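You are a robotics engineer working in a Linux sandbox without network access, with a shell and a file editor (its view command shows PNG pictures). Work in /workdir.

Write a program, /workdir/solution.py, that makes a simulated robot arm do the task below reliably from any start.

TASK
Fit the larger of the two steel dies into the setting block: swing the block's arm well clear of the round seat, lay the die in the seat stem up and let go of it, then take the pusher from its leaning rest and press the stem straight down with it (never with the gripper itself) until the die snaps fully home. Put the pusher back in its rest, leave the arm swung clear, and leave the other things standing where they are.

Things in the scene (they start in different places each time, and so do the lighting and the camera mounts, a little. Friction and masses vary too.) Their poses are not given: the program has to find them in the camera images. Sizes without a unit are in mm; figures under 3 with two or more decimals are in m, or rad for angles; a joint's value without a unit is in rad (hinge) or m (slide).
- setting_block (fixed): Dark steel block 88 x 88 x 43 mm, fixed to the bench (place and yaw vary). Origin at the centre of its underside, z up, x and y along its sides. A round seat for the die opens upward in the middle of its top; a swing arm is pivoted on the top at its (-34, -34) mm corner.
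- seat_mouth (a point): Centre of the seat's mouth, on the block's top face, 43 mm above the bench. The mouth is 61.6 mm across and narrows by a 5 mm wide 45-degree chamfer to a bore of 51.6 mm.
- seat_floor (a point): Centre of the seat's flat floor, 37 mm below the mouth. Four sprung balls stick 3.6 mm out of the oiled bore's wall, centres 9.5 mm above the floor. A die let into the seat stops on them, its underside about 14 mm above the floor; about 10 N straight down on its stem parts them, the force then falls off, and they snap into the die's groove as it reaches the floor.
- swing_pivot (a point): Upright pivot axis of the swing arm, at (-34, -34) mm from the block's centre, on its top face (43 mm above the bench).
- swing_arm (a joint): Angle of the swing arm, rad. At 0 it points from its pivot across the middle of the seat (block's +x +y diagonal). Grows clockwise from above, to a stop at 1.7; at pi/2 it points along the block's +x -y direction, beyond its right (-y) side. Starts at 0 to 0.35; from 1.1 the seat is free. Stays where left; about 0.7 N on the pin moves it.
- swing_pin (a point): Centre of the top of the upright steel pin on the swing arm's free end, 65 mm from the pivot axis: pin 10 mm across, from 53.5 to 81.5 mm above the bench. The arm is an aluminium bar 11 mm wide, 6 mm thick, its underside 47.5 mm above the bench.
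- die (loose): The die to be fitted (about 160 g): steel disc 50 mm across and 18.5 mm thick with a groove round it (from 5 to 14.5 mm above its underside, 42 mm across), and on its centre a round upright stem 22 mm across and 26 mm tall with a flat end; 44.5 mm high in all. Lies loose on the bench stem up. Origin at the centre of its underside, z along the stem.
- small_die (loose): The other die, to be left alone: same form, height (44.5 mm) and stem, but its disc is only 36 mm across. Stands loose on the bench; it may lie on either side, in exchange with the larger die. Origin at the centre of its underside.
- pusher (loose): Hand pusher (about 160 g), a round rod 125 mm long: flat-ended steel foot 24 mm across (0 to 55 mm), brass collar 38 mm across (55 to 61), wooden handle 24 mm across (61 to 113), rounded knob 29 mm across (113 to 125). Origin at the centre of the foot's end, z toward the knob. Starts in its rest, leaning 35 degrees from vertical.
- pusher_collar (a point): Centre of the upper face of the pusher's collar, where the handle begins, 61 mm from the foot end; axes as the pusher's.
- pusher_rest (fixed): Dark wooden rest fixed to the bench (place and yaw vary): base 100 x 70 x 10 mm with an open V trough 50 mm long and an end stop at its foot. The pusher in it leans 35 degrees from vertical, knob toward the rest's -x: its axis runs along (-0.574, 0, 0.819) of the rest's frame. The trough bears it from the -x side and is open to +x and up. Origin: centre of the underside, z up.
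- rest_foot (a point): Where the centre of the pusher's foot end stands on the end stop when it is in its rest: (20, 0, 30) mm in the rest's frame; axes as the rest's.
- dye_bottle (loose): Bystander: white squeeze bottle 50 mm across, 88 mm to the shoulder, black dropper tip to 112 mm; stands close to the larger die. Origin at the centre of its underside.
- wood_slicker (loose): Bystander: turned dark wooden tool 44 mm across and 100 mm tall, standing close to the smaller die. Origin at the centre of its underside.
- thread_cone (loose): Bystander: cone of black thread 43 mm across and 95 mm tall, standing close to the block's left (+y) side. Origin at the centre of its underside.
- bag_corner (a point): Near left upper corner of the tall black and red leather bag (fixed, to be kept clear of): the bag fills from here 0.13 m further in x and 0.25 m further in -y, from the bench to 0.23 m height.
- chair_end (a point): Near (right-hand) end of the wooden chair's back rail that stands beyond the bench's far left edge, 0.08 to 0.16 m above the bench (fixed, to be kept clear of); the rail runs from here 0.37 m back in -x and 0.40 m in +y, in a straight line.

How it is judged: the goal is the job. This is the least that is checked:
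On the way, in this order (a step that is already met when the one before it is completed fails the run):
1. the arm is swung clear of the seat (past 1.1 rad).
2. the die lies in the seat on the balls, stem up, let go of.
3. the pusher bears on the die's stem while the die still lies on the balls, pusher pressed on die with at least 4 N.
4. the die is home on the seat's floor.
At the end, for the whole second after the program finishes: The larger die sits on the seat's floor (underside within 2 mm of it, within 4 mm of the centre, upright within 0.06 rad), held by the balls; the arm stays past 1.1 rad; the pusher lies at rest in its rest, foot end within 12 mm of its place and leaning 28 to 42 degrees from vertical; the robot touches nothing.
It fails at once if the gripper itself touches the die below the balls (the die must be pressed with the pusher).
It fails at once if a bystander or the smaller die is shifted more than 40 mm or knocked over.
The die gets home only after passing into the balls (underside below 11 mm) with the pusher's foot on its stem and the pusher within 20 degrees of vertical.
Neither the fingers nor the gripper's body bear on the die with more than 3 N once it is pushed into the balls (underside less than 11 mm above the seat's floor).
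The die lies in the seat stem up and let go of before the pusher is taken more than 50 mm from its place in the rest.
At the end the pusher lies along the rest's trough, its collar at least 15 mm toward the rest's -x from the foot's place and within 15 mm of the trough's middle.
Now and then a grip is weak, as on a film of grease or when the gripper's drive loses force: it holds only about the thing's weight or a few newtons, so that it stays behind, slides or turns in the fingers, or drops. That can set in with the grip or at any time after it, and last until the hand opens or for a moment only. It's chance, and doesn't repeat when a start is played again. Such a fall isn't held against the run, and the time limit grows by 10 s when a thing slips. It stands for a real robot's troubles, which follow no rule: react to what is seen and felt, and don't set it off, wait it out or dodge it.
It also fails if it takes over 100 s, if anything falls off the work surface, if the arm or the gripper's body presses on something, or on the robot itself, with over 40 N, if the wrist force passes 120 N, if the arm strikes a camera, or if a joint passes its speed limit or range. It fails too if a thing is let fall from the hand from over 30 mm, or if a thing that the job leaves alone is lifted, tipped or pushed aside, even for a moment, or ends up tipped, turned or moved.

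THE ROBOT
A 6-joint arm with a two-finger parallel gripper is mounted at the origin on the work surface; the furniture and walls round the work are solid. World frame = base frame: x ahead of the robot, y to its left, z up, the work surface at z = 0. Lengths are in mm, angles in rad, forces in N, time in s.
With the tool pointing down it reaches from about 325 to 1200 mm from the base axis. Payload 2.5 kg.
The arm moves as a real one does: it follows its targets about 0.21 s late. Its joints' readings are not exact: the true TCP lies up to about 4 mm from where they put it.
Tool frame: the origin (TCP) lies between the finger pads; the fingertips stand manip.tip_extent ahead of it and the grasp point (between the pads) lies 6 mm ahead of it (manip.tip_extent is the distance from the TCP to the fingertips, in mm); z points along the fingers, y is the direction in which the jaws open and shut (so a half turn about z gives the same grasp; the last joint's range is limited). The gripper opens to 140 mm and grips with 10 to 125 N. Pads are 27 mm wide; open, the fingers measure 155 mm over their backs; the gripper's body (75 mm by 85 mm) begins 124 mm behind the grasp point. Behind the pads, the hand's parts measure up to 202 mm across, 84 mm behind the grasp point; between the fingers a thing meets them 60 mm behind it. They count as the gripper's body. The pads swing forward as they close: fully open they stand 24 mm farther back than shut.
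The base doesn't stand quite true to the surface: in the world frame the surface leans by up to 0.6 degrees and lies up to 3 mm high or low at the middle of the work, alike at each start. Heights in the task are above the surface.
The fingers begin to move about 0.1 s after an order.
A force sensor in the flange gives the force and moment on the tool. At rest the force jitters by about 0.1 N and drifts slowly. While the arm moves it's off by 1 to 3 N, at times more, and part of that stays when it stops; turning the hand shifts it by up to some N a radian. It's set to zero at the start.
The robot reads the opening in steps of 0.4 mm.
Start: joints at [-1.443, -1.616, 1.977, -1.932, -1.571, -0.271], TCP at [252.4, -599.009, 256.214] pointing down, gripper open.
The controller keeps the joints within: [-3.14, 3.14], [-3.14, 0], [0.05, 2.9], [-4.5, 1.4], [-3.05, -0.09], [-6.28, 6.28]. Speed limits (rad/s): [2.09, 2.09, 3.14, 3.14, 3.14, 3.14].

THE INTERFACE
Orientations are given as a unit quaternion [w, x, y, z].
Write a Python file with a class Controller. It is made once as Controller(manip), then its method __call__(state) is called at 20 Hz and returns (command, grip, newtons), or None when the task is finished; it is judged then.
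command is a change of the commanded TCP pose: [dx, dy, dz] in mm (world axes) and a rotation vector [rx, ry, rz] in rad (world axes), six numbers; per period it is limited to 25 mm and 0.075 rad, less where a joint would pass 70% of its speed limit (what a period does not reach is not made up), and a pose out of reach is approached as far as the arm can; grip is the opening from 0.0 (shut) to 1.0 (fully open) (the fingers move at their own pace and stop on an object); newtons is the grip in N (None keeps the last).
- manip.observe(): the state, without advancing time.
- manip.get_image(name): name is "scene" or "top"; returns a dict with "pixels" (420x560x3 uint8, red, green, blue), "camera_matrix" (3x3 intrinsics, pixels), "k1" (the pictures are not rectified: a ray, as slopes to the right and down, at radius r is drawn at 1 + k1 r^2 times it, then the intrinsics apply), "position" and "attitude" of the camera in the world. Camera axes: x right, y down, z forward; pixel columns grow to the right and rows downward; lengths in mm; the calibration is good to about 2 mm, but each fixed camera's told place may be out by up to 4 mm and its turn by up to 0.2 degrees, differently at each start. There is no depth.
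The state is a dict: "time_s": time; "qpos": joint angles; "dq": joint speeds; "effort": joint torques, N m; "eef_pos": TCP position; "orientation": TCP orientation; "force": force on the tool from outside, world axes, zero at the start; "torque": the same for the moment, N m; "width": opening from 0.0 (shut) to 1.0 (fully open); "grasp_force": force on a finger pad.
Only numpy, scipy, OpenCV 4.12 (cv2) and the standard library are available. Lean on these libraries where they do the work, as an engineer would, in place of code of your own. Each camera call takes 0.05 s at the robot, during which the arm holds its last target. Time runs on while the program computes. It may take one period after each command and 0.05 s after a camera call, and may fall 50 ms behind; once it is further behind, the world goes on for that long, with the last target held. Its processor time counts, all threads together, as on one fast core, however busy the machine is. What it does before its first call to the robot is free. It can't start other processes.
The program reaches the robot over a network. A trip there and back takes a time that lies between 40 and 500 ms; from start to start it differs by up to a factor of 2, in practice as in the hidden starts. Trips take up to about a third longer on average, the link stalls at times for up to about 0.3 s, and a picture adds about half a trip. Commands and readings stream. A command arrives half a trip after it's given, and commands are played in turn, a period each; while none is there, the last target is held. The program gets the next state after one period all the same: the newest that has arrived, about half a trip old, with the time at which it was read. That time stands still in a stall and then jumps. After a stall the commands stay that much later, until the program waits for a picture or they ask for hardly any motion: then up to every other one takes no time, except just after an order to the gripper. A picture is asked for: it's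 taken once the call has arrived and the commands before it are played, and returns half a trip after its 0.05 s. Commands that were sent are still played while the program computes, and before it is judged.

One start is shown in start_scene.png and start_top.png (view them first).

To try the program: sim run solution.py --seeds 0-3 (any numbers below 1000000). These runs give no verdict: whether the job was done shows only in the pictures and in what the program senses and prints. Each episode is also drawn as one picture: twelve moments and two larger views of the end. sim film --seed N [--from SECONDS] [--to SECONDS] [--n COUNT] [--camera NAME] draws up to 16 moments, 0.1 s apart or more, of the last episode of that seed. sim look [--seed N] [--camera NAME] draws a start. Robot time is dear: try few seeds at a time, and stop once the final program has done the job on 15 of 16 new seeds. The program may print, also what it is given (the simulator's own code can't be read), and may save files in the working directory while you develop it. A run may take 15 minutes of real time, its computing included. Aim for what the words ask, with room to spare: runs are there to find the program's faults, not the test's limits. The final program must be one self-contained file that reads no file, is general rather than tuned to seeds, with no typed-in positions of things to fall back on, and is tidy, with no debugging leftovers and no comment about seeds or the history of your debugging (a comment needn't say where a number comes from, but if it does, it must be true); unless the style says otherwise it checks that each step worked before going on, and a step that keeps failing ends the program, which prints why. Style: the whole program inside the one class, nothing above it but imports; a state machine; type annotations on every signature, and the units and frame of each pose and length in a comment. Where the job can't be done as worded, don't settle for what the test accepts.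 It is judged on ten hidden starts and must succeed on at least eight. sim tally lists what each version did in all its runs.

```bash
cd /workdir; ls -la; sim --help; nproc; python3 -V
```

View /workdir/start_scene.png

View /workdir/start_top.png

```text
total 908
drwxr-xr-x  3 agent agent   4096 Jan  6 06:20 .
drwxr-xr-x 23 root  root    4096 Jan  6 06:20 ..
drwxr-xr-x  2 agent agent   4096 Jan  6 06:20 pics
-rw-r--r--  1 agent agent 453024 Jan  1  1970 start_scene.png
-rw-r--r--  1 agent agent 460798 Jan  1  1970 start_top.png
usage: sim [-h] {run,look,film,tally} ...

positional arguments:
  {run,look,film,tally}

options:
  -h, --help            show this help message and exit
4
Python 3.13.15
```

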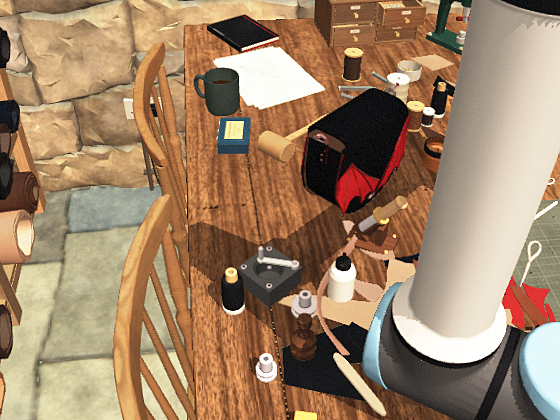

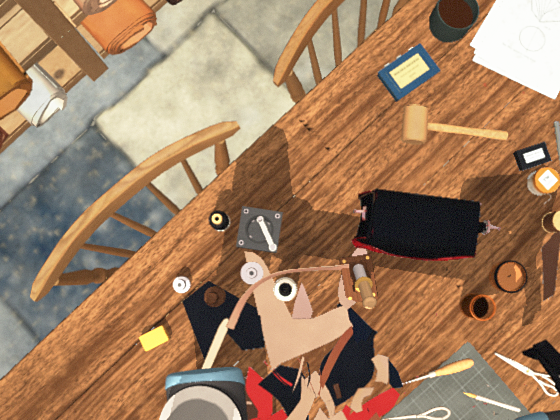

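```bash
cd /workdir; for c in run look film tally; do sim $c --help; done; ls pics; python3 -c "import cv2,scipy,numpy;print(cv2.__version__,scipy.__version__,numpy.__version__)"; pip list 2>/dev/null; sim tally
```

```text
usage: sim run [-h] [--seeds SEEDS] [--film] program

positional arguments:
  program

options:
  -h, --help     show this help message and exit
  --seeds SEEDS
  --film
usage: sim look [-h] [--seed SEED] [--camera CAMERA]

options:
  -h, --help       show this help message and exit
  --seed SEED
  --camera CAMERA
usage: sim film [-h] [--seed SEED] [--from START] [--to STOP] [--n N]
                [--camera CAMERA]

options:
  -h, --help       show this help message and exit
  --seed SEED
  --from START
  --to STOP
  --n N
  --camera CAMERA
usage: sim tally [-h] [program]

positional arguments:
  program

options:
  -h, --help  show this help message and exit
4.12.0 1.16.1 2.3.5
no runs yet
```

```bash
cd /workdir; mkdir -p data; cat > grab.py <<'E'
import numpy as np, pickle, time, os
class Controller:
    def __init__(s, manip):
        s.m=manip
        print([a for a in dir(manip) if not a.startswith('_')], manip.tip_extent)
    def __call__(s, st):
        d={n:s.m.get_image(n) for n in('scene','top')}
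        d['top2']=s.m.get_image('top'); d['st']=st
        k=len(os.listdir('data'))
        pickle.dump(d,open(f'data/g{time.time_ns()}_{os.getpid()}.pkl','wb'))
        print(st)
        for n in('scene','top'): print({k:v for k,v in d[n].items() if k!='pixels'})
        return None
E
sim run grab.py --seeds 0-1; ls data pics; sim look --seed 2
```

```text
seed 0: ran (1.97 s)
  peaks (forces smoothed over 0.04 s; joint_speed as a share of its limit): {'wrist_N': 0.03, 'joint_speed': 0.0}
  printed:
    ['IKError', 'get_image', 'observe', 'tip_extent'] 25.0
    {'time_s': 0.0, 'qpos': array([-1.44301415, -1.61630768,  1.97742717, -1.93189489, -1.57079878,
           -0.27103725]), 'dq': array([ 0.00142897, -0.00080729, -0.00335525, -0.00076977, -0.00330448,
           -0.00012774]), 'effort': array([-4.67879396e-01, -3.95285256e+01, -4.48148156e+01, -4.28706252e+00,
           -7.26178010e-03,  2.53416918e-03]), 'eef_pos': array([ 252.38982474, -598.99613401,  256.20004191]), 'orientation': array([-7.10116691e-06,  8.33165857e-01, -5.53023196e-01, -7.77517489e-06]), 'force': array([0., 0., 0.]), 'torque': array([-4.91877605e-05, -6.92087504e-04,  4.18650929e-04]), 'grasp_force': 0.0, 'width': 0.9988571428571429}
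    {'camera_matrix': array([[605.76885284,   0.        , 283.10485182],
           [  0.        , 605.76885284, 214.19353801],
           [  0.        ,   0.        ,   1.        ]]), 'k1': -0.15885957070486104, 'position': array([ 39.75927629, 546.02581751, 881.16439629]), 'attitude': array([ 0.1359202 , -0.27428404,  0.87264679, -0.3805017 ])}
    {'camera_matrix': array([[665.05101055,   0.        , 285.74856267],
           [  0.        , 665.05101055, 210.68909066],
           [  0.        ,   0.        ,   1.        ]]), 'k1': -0.10990133921018475, 'position': array([ 472.45415268,  -87.11938292, 1445.47222636]), 'attitude': array([-0.02739369,  0.70803089, -0.7052391 ,  0.02407611])}
seed 1: ran (2.05 s)
  peaks (forces smoothed over 0.04 s; joint_speed as a share of its limit): {'wrist_N': 0.03, 'joint_speed': 0.0}
  printed:
    ['IKError', 'get_image', 'observe', 'tip_extent'] 25.0
    {'time_s': 0.0, 'qpos': array([-1.44299694, -1.61629192,  1.97740318, -1.93191202, -1.57079392,
           -0.27099174]), 'dq': array([-0.00046214,  0.00052582, -0.00295191,  0.00025457,  0.00195791,
            0.00225842]), 'effort': array([-4.66499414e-01, -3.95368704e+01, -4.48116660e+01, -4.28611747e+00,
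           -2.29698608e-04,  5.91474783e-03]), 'eef_pos': array([ 252.4042709 , -599.01123834,  256.20791676]), 'orientation': array([ 8.88290304e-07,  8.33158032e-01, -5.53034984e-01,  2.35896296e-06]), 'force': array([0., 0., 0.]), 'torque': array([0.00802169, 0.00534748, 0.00302266]), 'grasp_force': 0.0, 'width': 0.9988571428571429}
    {'camera_matrix': array([[605.76885284,   0.        , 283.10485182],
           [  0.        , 605.76885284, 214.19353801],
           [  0.        ,   0.        ,   1.        ]]), 'k1': -0.15885957070486104, 'position': array([ 55.0346549 , 563.79702797, 885.95999447]), 'attitude': array([ 0.13844274, -0.29893291,  0.86475772, -0.37903404])}
    {'camera_matrix': array([[665.05101055,   0.        , 285.74856267],
           [  0.        , 665.05101055, 210.68909066],
           [  0.        ,   0.        ,   1.        ]]), 'k1': -0.10990133921018475, 'position': array([ 474.72294908,  -98.54659463, 1442.51938369]), 'attitude': array([ 0.01658178, -0.70001632,  0.71372296, -0.01737054])}
2 run
data:
g1799216448825197171_909.pkl
g1799216448846410798_907.pkl

pics:
picture: /workdir/pics/look_1.png
```

```bash
cd /workdir; sed -i "s/^        print.*//; s/^        for n in('scene','top'): print.*//" grab.py; sim run grab.py --seeds 2-11 | grep seed; ls -la pics data
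cat > lib.py <<'E'
import numpy as np, cv2, pickle, glob
from scipy.spatial.transform import Rotation as R
def load(): return [pickle.load(open(f,'rb')) for f in sorted(glob.glob('/workdir/data/g*.pkl'))]
def proj(im,P):
    P=np.asarray(P,float); Rm=R.from_quat(im['attitude'],scalar_first=True).as_matrix()
    c=(P-im['position'])@Rm; u=c[...,:2]/c[...,2:]
    u=u*(1+im['k1']*(u**2).sum(-1,keepdims=True)); K=im['camera_matrix']
    return u*K[0,0]+K[:2,2]
def back(im,uv,z):
    K=im['camera_matrix']; u=cv2.undistortPoints(np.array(uv,float).reshape(-1,1,2),K,np.array([im['k1'],0,0,0])).reshape(-1,2)
    Rm=R.from_quat(im['attitude'],scalar_first=True).as_matrix()
    d=np.c_[u,np.ones(len(u))]@Rm.T
    return im['position']+d*((z-im['position'][2])/d[:,2:])
E
python3 -c "
from lib import *
D=load()
t=[cv2.resize(d['top']['pixels'][160:380,120:420,::-1],None,fx=2.2,fy=2.2,interpolation=cv2.INTER_CUBIC) for d in D]
cv2.imwrite('t.png',np.vstack([np.hstack(t[i:i+3]) for i in range(0,12,3)]))
t=[cv2.resize(d['scene']['pixels'][170:420,160:460,::-1],None,fx=2.2,fy=2.2,interpolation=cv2.INTER_CUBIC) for d in D]
cv2.imwrite('s.png',np.vstack([np.hstack(t[i:i+3]) for i in range(0,12,3)]))
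"
```

View /workdir/t.png

View /workdir/s.png

```text
seed 2: ran (2.03 s)
seed 3: ran (1.99 s)
seed 4: ran (1.9 s)
seed 5: ran (2.03 s)
seed 6: ran (1.97 s)
seed 7: ran (1.86 s)
seed 8: ran (1.93 s)
seed 9: ran (2.03 s)
seed 10: ran (1.82 s)
seed 11: ran (1.77 s)
data:
total 24872
drwxr-xr-x 2 agent agent    4096 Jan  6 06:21 .
drwxr-xr-x 4 agent agent    4096 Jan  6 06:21 ..
-rw-r--r-- 1 agent agent 2118481 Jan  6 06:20 g1799216448825197171_909.pkl
-rw-r--r-- 1 agent agent 2118481 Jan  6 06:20 g1799216448846410798_907.pkl
-rw-r--r-- 1 agent agent 2118481 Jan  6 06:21 g1799216478747441973_955.pkl
-rw-r--r-- 1 agent agent 2118481 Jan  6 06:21 g1799216480372194071_958.pkl
-rw-r--r-- 1 agent agent 2118481 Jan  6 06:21 g1799216481742222844_963.pkl
-rw-r--r-- 1 agent agent 2118481 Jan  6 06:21 g1799216481811952589_964.pkl
-rw-r--r-- 1 agent agent 2118481 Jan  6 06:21 g1799216489250166951_990.pkl
-rw-r--r-- 1 agent agent 2118481 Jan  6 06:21 g1799216492259636546_993.pkl
-rw-r--r-- 1 agent agent 2118481 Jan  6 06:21 g1799216494641766191_996.pkl
-rw-r--r-- 1 agent agent 2118481 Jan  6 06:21 g1799216495168853936_999.pkl
-rw-r--r-- 1 agent agent 2118481 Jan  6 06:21 g1799216498965598580_1022.pkl
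-rw-r--r-- 1 agent agent 2118481 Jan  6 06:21 g1799216501719575894_1025.pkl

pics:
total 452
drwxr-xr-x 2 agent agent   4096 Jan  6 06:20 .
drwxr-xr-x 4 agent agent   4096 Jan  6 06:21 ..
-rw-r--r-- 1 agent agent 452071 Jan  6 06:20 look_1.png
```

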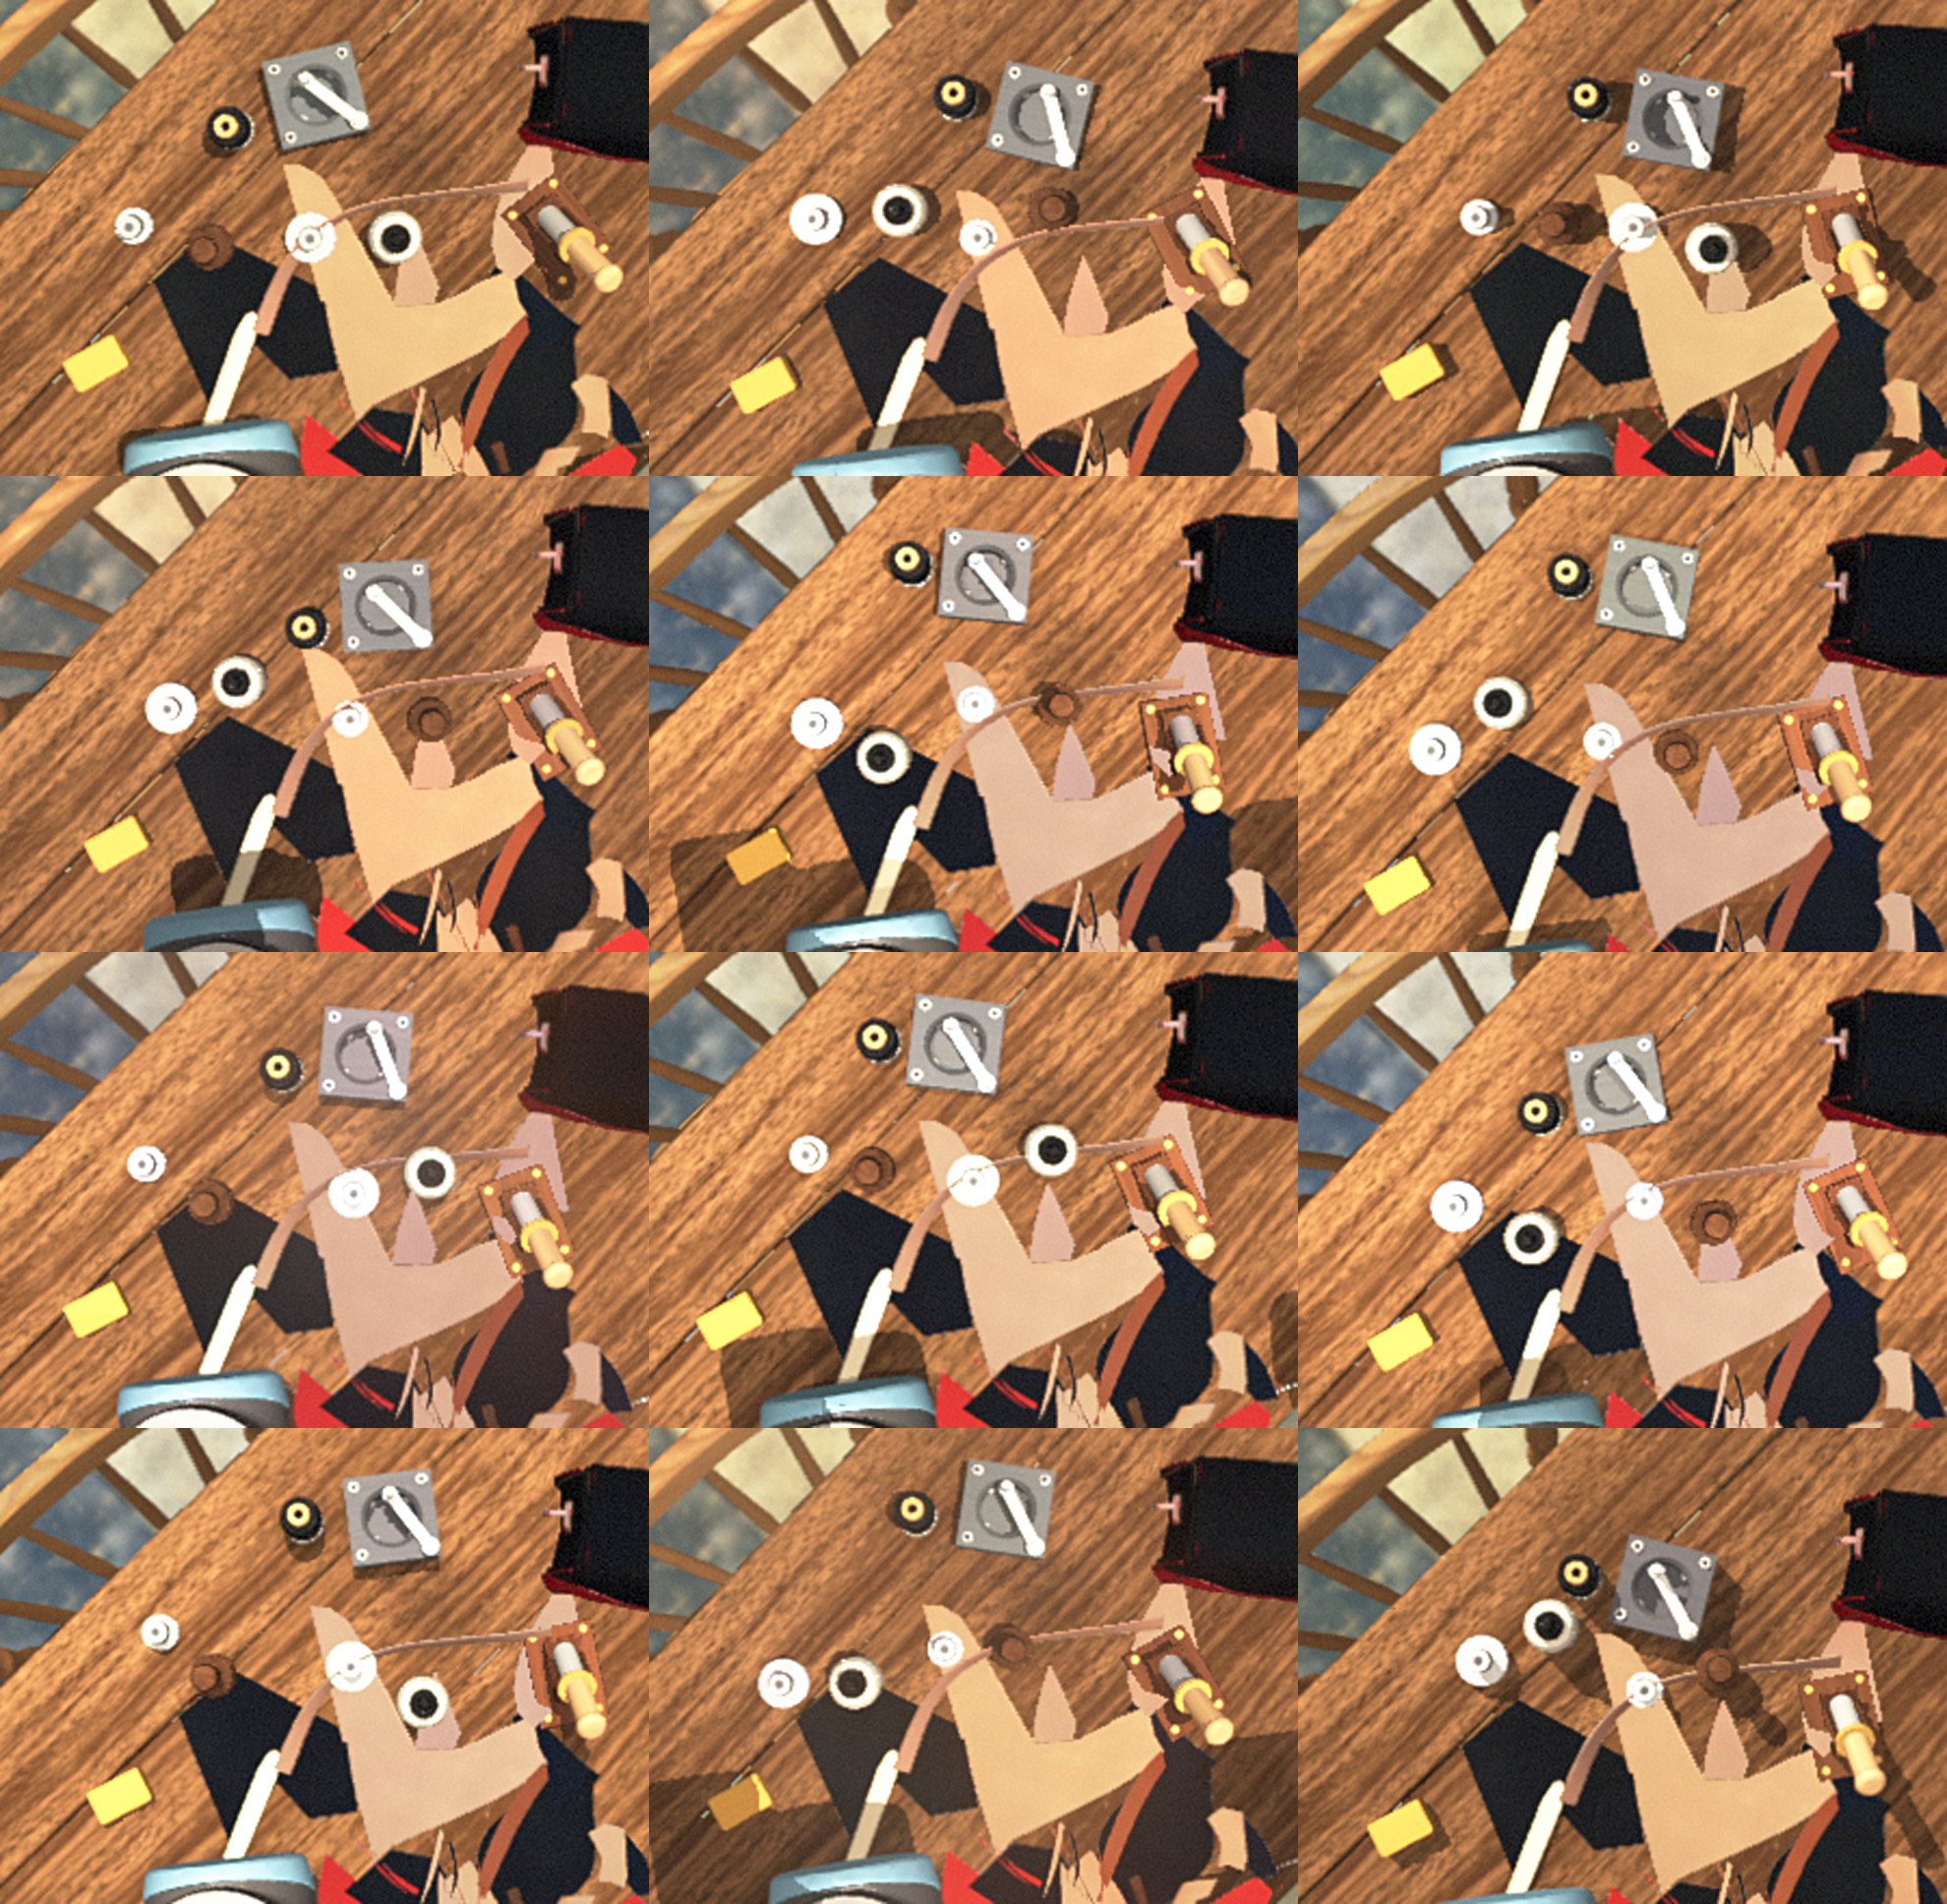

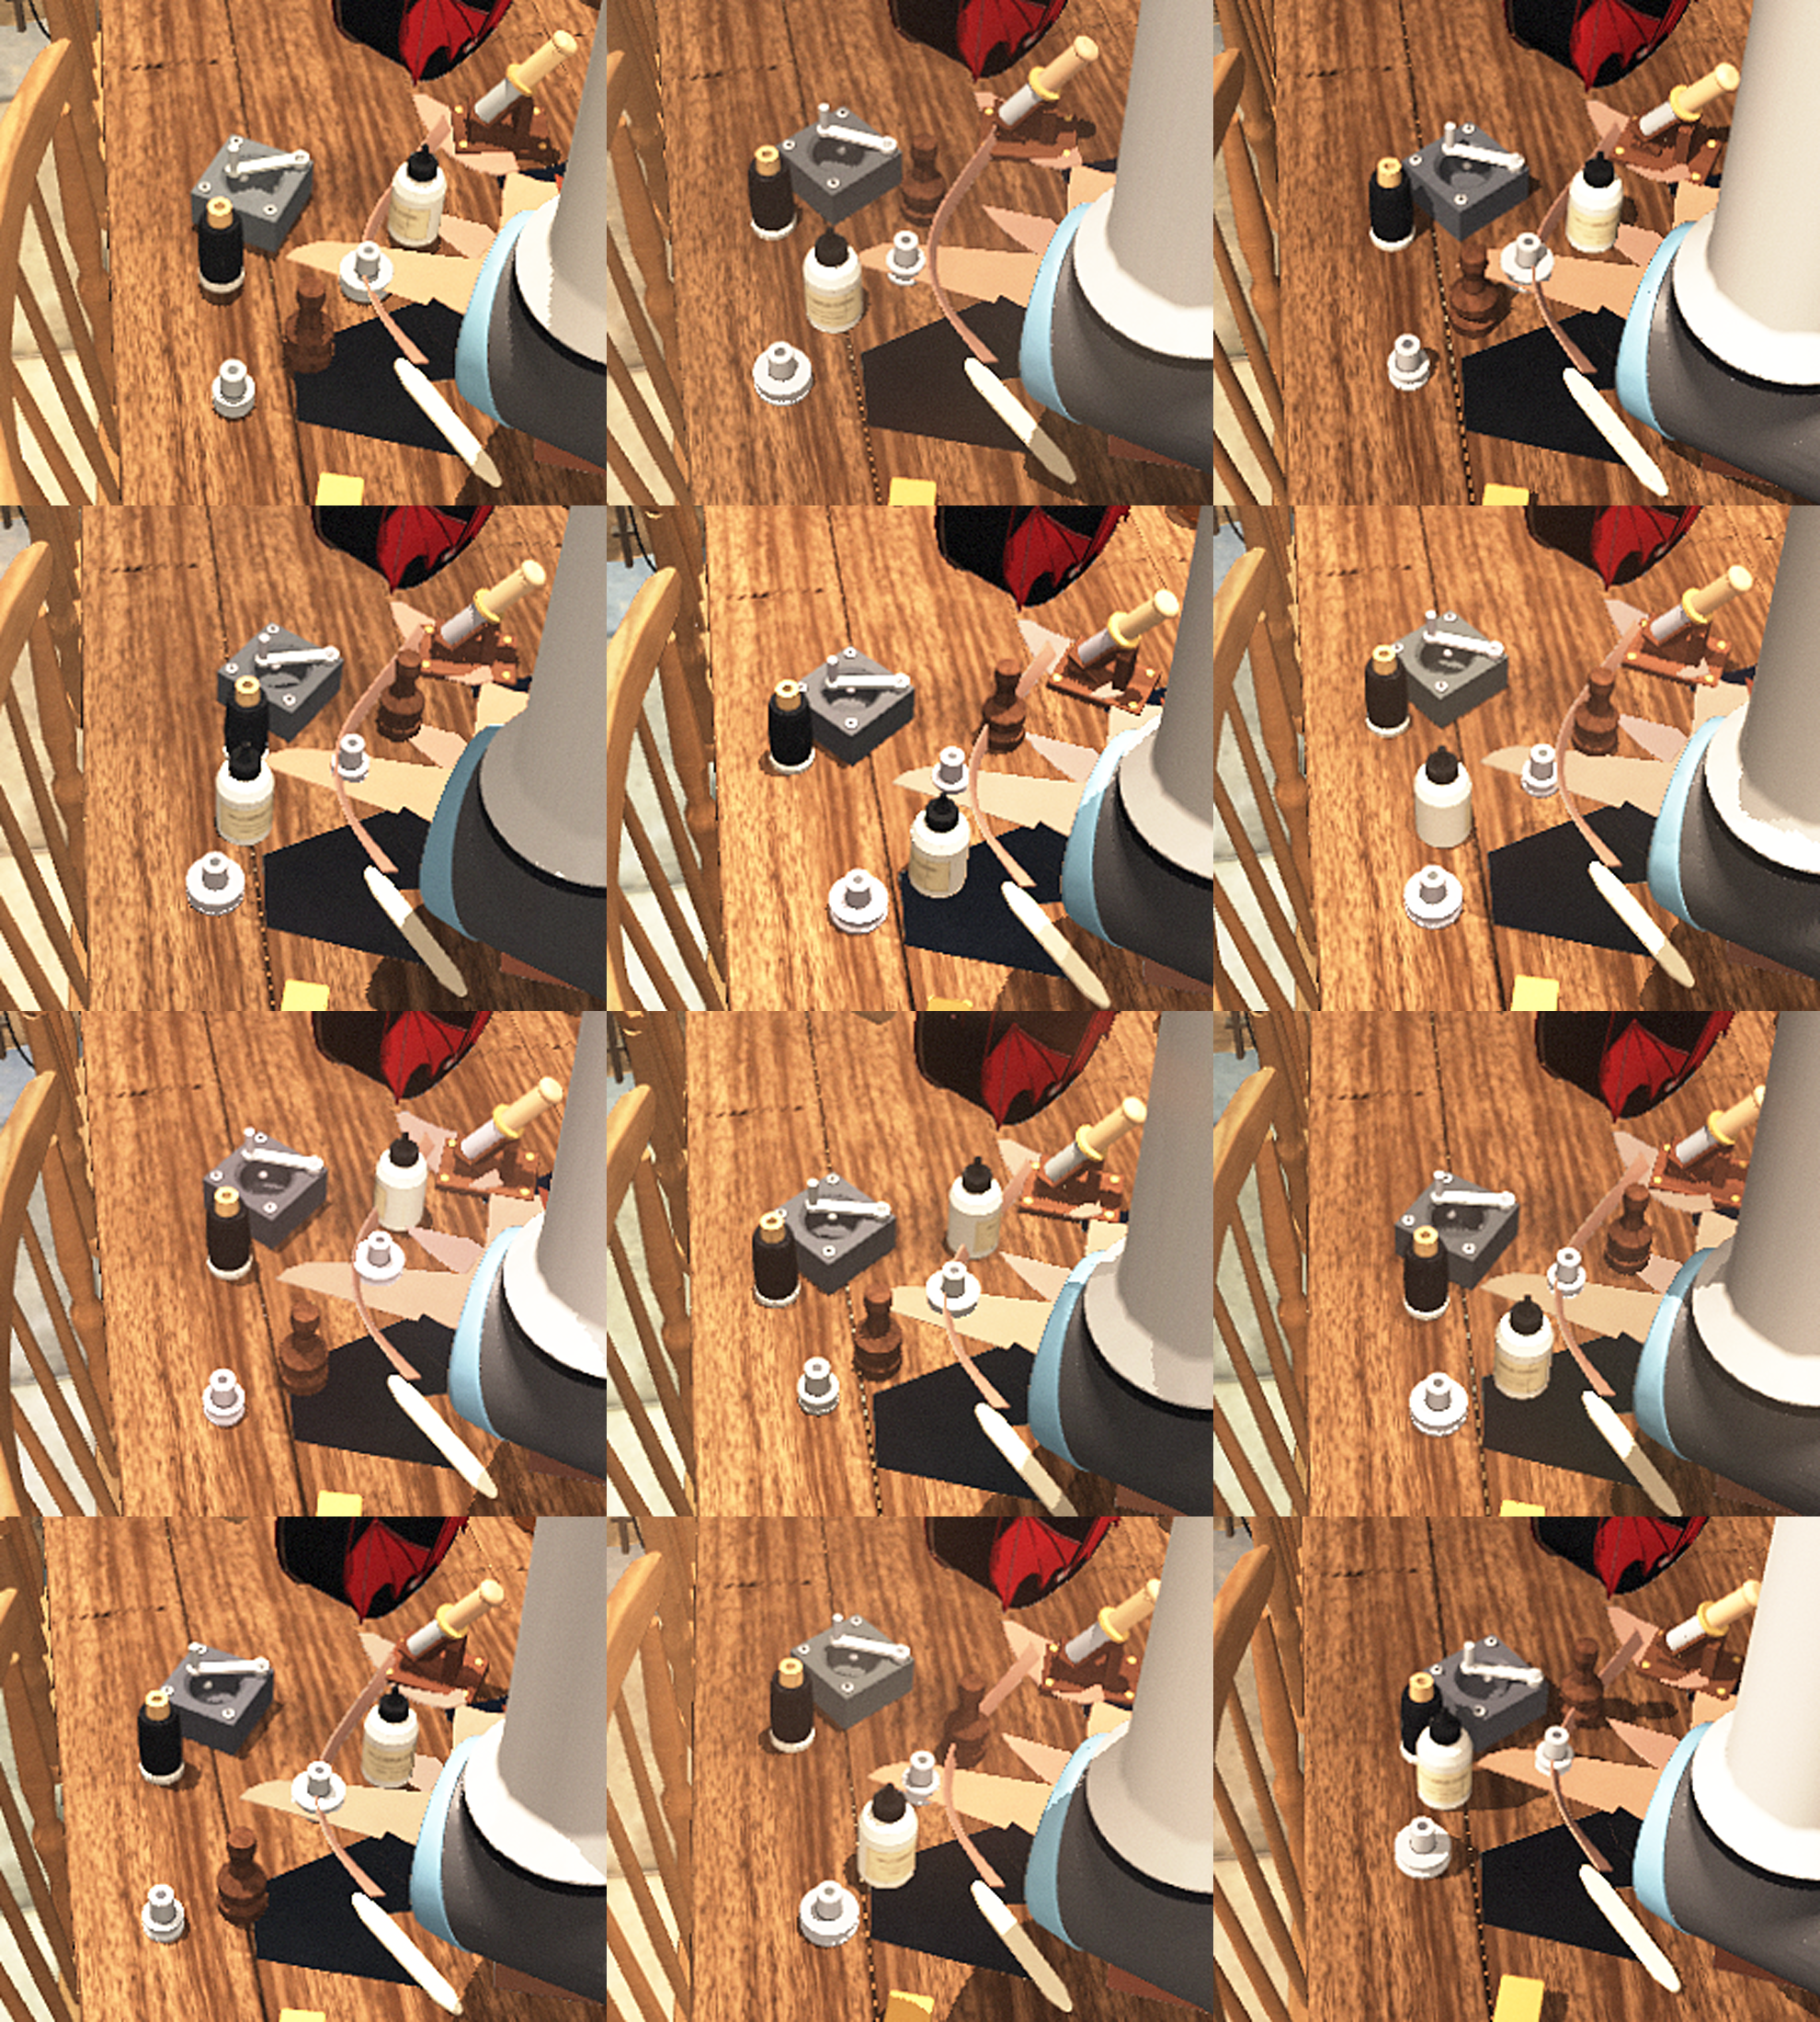

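```bash
cd /workdir; cat >> lib.py <<'E'
def ortho(im,z,x0,x1,y0,y1,res):
    xs=np.arange(x1,x0,-res); ys=np.arange(y1,y0,-res)
    X,Y=np.meshgrid(xs,ys,indexing='ij'); uv=proj(im,np.stack([X,Y,0*X+z],-1)).astype('f4')
    return cv2.remap(im['pixels'],uv[...,0],uv[...,1],cv2.INTER_CUBIC)
E
python3 -c "
from lib import *
D=load()
im=D[0]['top']
for n,uv,z in [('block',(264,204),43),('die',(263,269),18),('small',(181,264),18),('knob',(399,287),125),('bag',(360,225),200),('yellow',(164,327),10)]: print(n,back(im,uv,z))
print(back(im,[(0,0),(559,0),(0,419),(559,419)],0))
t=[ortho(d['top'],43,230,630,-330,230,0.6)[...,::-1] for d in (D[0],D[2],D[4],D[11])]
cv2.imwrite('t.png',np.vstack([np.hstack(t[i:i+2]) for i in range(0,4,2)]))
"; ls pics; sim film --seed 0 --n 1
```

View /workdir/t.png

```text
block [[556.96472029 -55.19641826  43.        ]]
die [[419.34667075 -49.76396763  18.        ]]
small [[433.1370179  125.89245597  18.        ]]
knob [[ 382.2850995  -322.10714982  125.        ]]
bag [[ 504.92076103 -238.91533697  200.        ]]
yellow [[297.90731225 166.19117077  10.        ]]
[[1037.95547487  541.83589453    0.        ]
 [1012.53063342 -732.7034511     0.        ]
 [  95.21839832  539.83128821    0.        ]
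 [  71.96432301 -695.09473755    0.        ]]
look_1.png
picture: /workdir/pics/part_0_0.png
```

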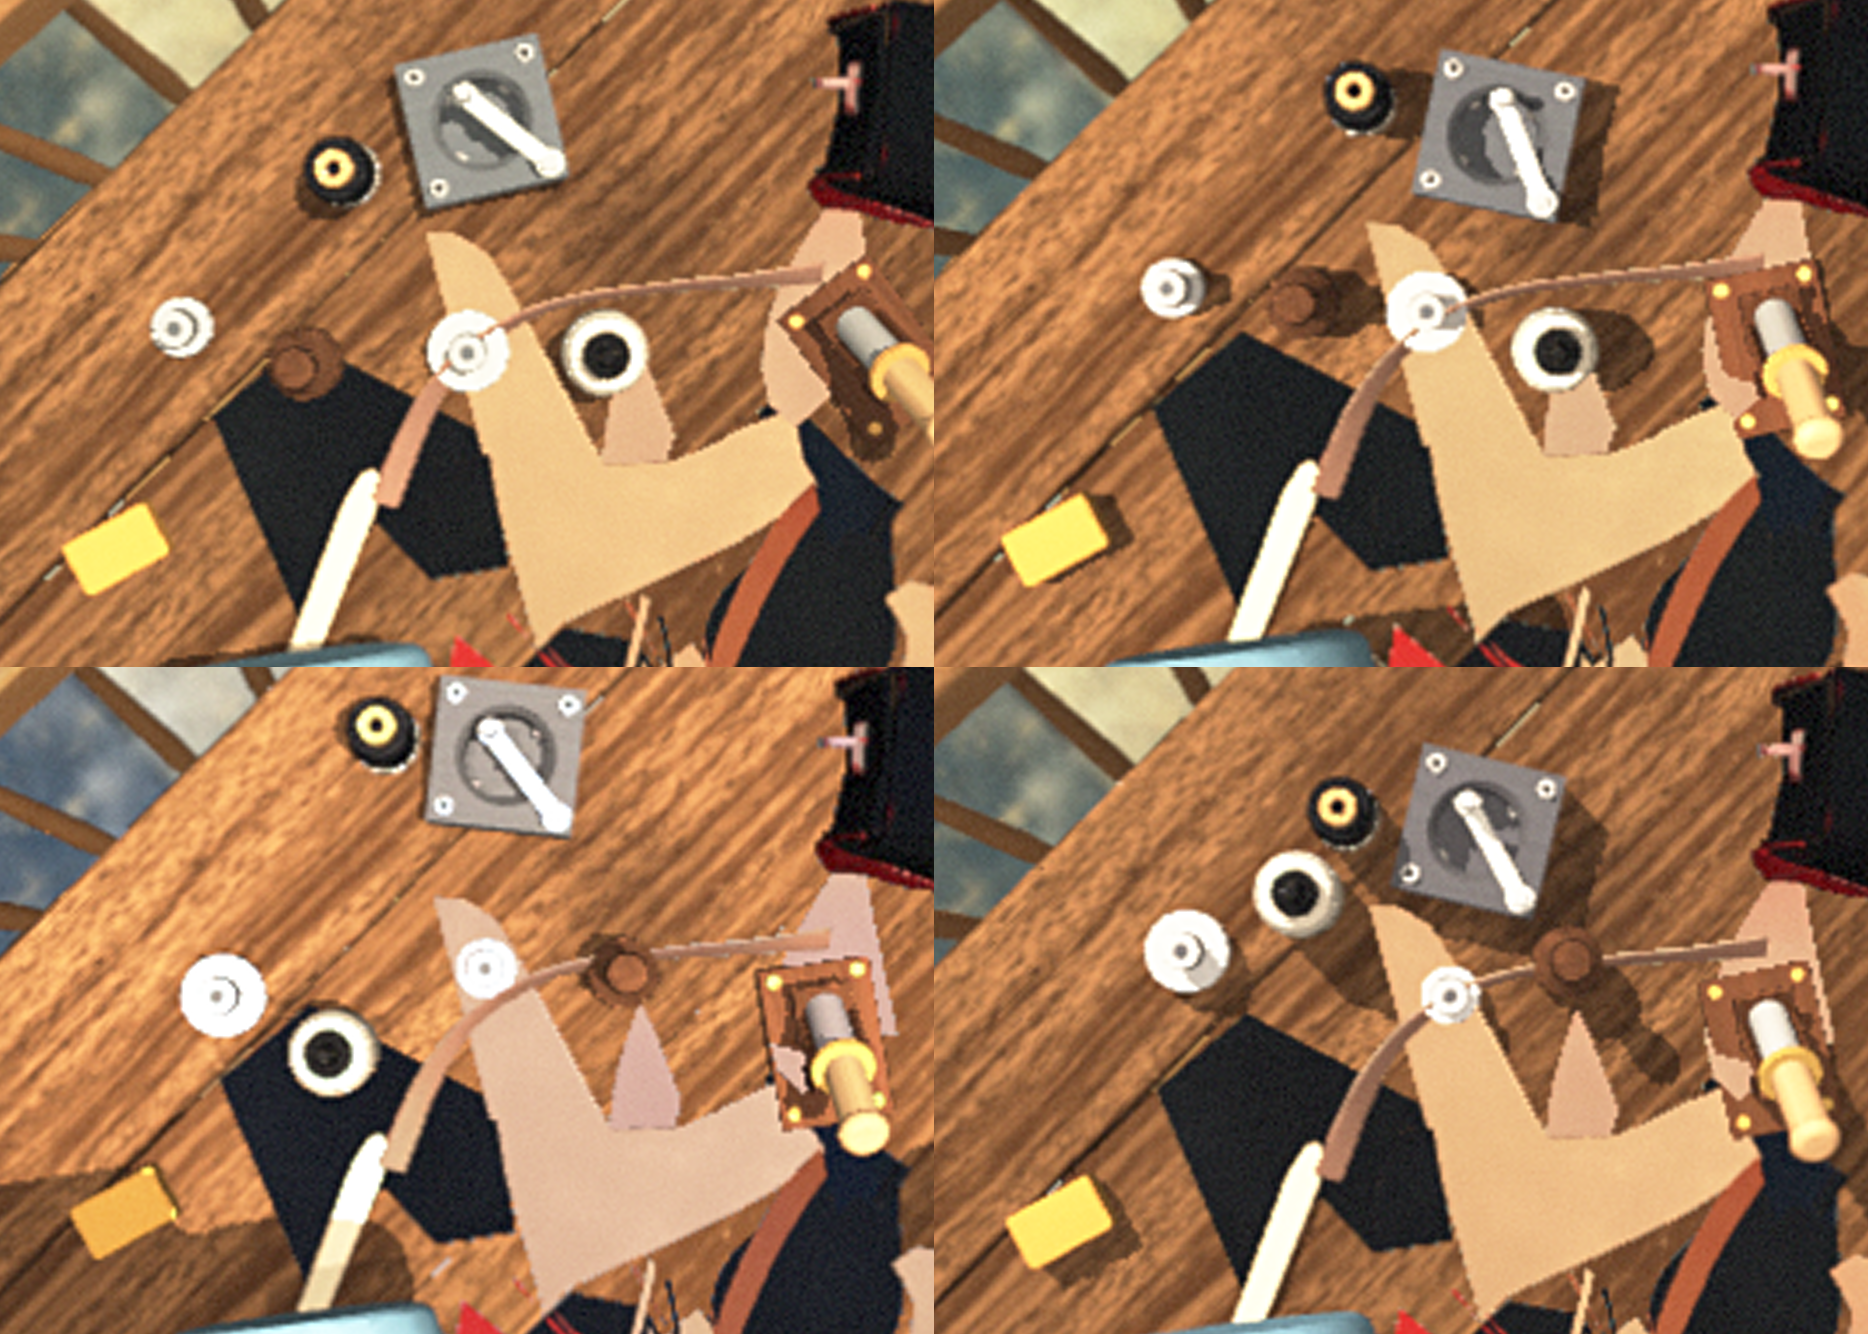

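```bash
cd /workdir; mkdir -p exp; cat > e1.py <<'E'
import numpy as np, pickle, time, os
from scipy.spatial.transform import Rotation as R
def down(y): return R.from_euler('z',y)*R.from_euler('x',np.pi)
class Controller:
    def __init__(s, manip):
        s.m=manip; s.g=None; s.log=[]; s.ims={}; s.grip=1.; s.N=20; s.tag=''
    def __call__(s, st):
        s.st=st
        if s.g is None:
            s.p=st['eef_pos'].copy(); s.r=R.from_quat(st['orientation'],scalar_first=True); s.g=s.run()
        s.log.append(dict(st,cmd=s.p.copy(),grip=s.grip,tag=s.tag))
        try: c=next(s.g)
        except StopIteration:
            pickle.dump((s.log,s.ims),open('exp/e1.pkl','wb')); return None
        return c,s.grip,s.N
    def to(s,p,r):
        c=np.r_[p-s.p,(r*s.r.inv()).as_rotvec()]; s.p=np.array(p,float); s.r=r; return c
    def wait(s,t):
        for _ in range(int(t*20)): yield np.zeros(6)
    def move(s,p,r=None,v=250):
        r=s.r if r is None else r; p=np.array(p,float); p0,r0=s.p,s.r; w=(r*r0.inv()).as_rotvec()
        n=int(20*max(np.linalg.norm(p-p0)/v,np.linalg.norm(w)/.9,.3)*1.5)
        for i in range(1,n+1):
            u=i/n;u=u*u*(3-2*u); yield s.to(p0+(p-p0)*u,R.from_rotvec(w*u)*r0)
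    def snap(s,n):
        s.ims[n]={c:s.m.get_image(c) for c in('scene','top')}
    def touch(s,d,v,L,thr=3):
        f0=s.st['force']
        for i in range(int(L/v*20)):
            if np.linalg.norm(s.st['force']-f0)>thr: break
            yield s.to(s.p+np.array(d)*v/20,s.r)
    def ramp(s,w,v):
        a=s.grip*140
        for x in np.linspace(a,w,int(abs(a-w)/v*20)+1): s.grip=x/140; yield np.zeros(6)
    def run(s):
        yield from s.move([330,-400,350],down(-.8))
        yield from s.move([430,100,330],down(-.7))
        for w in (140,60,24,0):
            s.tag=f'w{w}'; s.grip=w/140; yield from s.wait(1.3); s.snap(s.tag)
        s.tag='mv'
        yield from s.move([419,-50,200],down(1.57))
        yield from s.move([419,-50,44.5+25+12]); yield from s.wait(1); s.tag='touch'
        yield from s.touch([0,0,-1],5,25); yield from s.wait(1); s.snap('touch')
        s.tag='up';yield from s.move([419,-50,85]); s.grip=56/140; yield from s.wait(.8)
        yield from s.move([419,-50,25+28]); yield from s.wait(1); s.tag='close'
        yield from s.ramp(15,16); yield from s.wait(1); s.snap('grasp'); s.tag='lift'
        yield from s.move([419,-50,110]); yield from s.wait(1); s.snap('lift'); s.tag='down'
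        yield from s.move([419,-50,25+28.5]); yield from s.wait(.5); s.grip=56/140; yield from s.wait(.8)
        yield from s.move([419,-50,220]); 
        yield from s.move([330,-330,280],down(.5)); yield from s.wait(.6); s.snap('park')
E
sim run e1.py --seeds 0; python3 -c "import matplotlib"; python3 -c "
from lib import *
L,I=pickle.load(open('exp/e1.pkl','rb'))
np.set_printoptions(precision=2,suppress=True,linewidth=200)
for i,l in enumerate(L):
    if l['tag'] in('touch','close') or i%6==0: print(i,l['tag'],round(l['time_s'],2),l['cmd'],l['eef_pos']-l['cmd'],l['force'],l['torque']*1000//1,round(l['grip']*140,1),round(l['width']*140,1),round(l['grasp_force'],1))
t=[v['scene']['pixels'][...,::-1] for v in I.values()]+[I['park']['top']['pixels'][...,::-1]]
cv2.imwrite('t.png',np.vstack([np.hstack(t[i:i+3]) for i in range(0,9,3)]))
"
```

View /workdir/t.png

```text
seed 0: stopped at 25.28 s: the force at the wrist passed 120 N (25.28 s)
  peaks (forces smoothed over 0.04 s; joint_speed as a share of its limit): {'wrist_N': 120.76, 'joint_speed': 0.33}
seed 0 drawn, picture: /workdir/pics/film_13_0.png
1 run
Traceback (most recent call last):
  File "<string>", line 1, in <module>
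    import matplotlib
ModuleNotFoundError: No module named 'matplotlib'
Traceback (most recent call last):
  File "<string>", line 3, in <module>
    L,I=pickle.load(open('exp/e1.pkl','rb'))
                    ~~~~^^^^^^^^^^^^^^^^^^^
FileNotFoundError: [Errno 2] No such file or directory: 'exp/e1.pkl'
```

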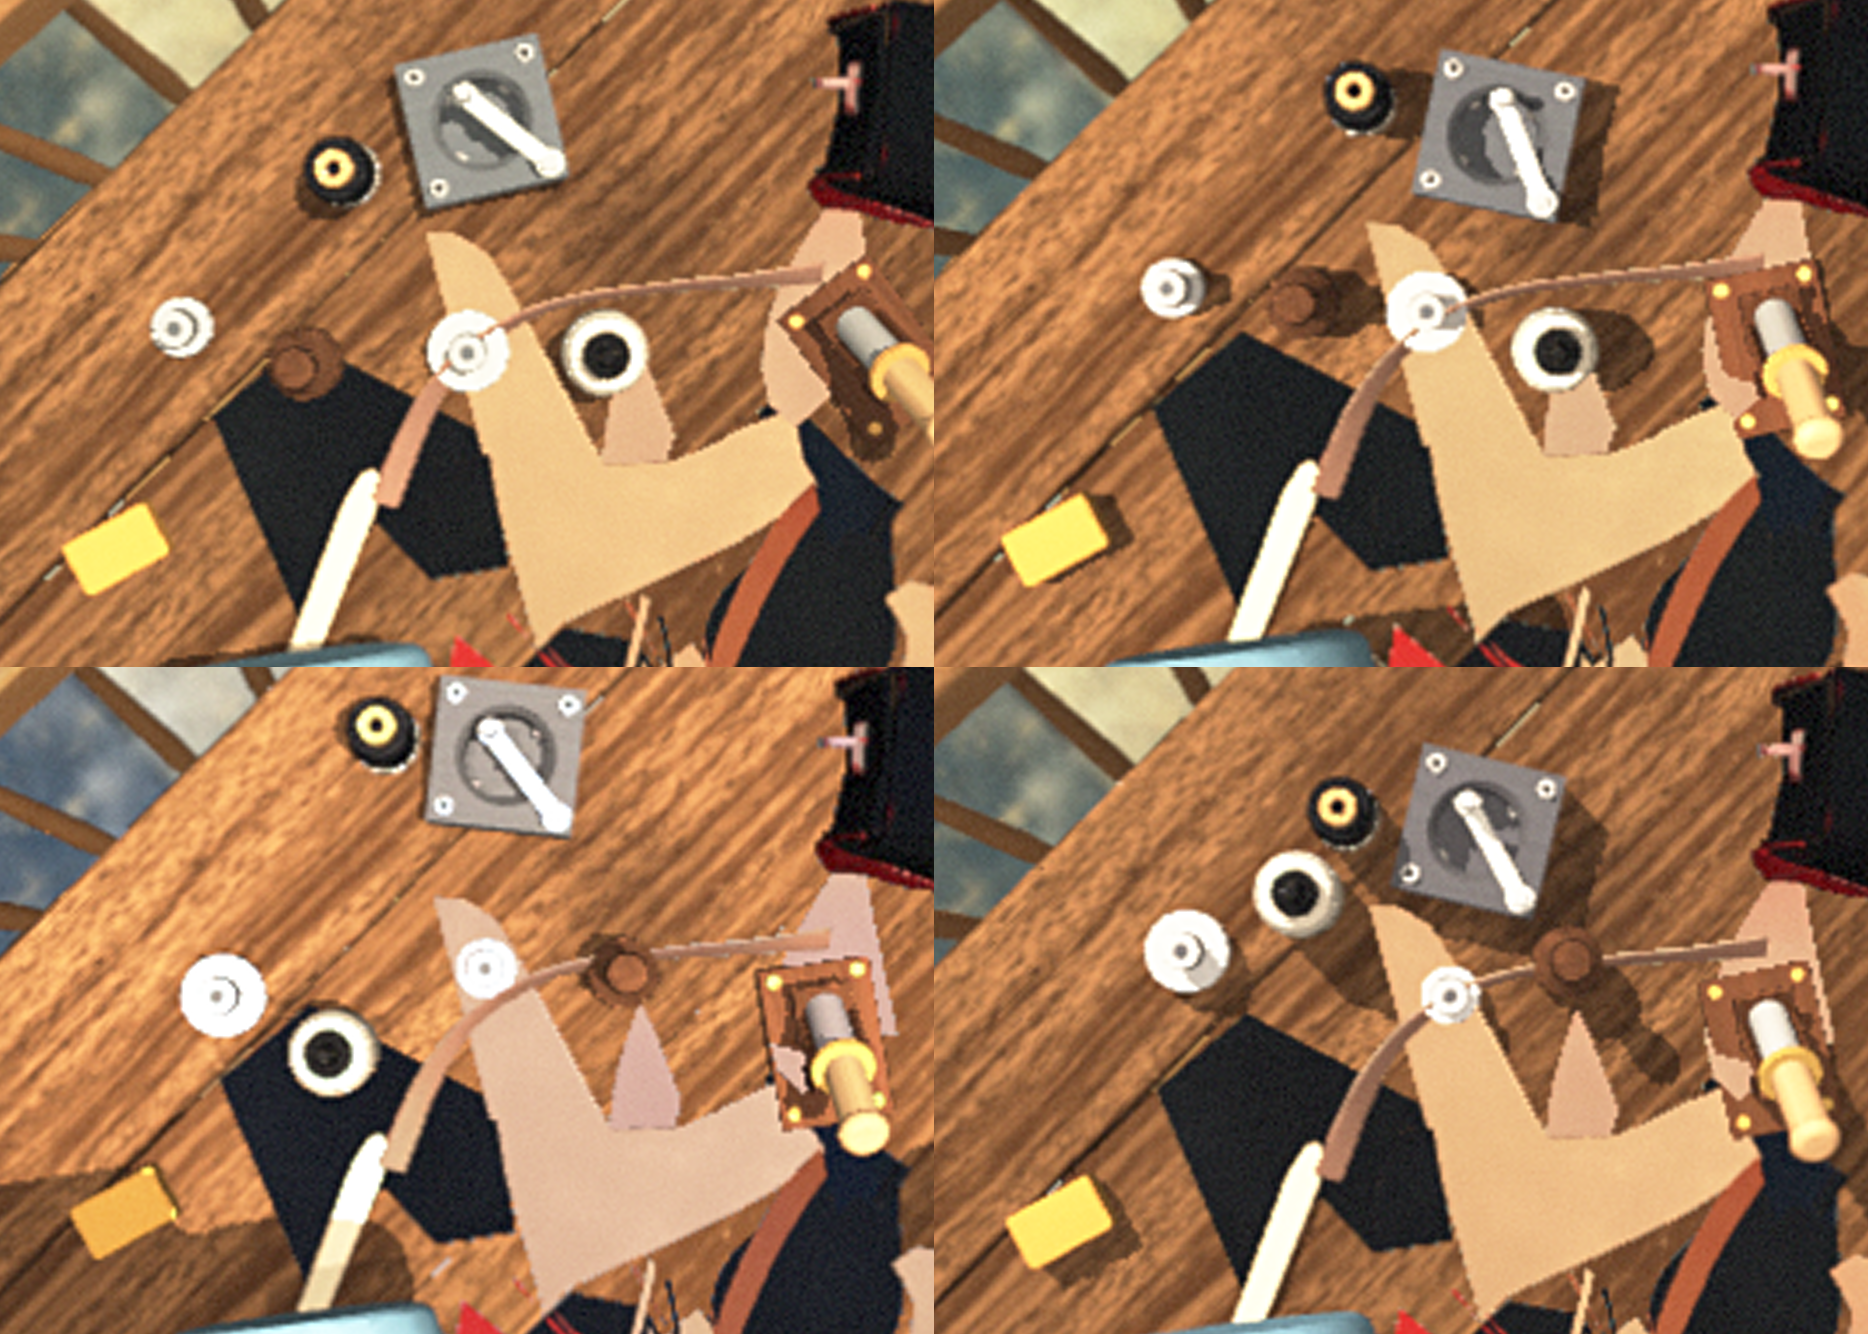

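View /workdir/pics/film_13_0.png

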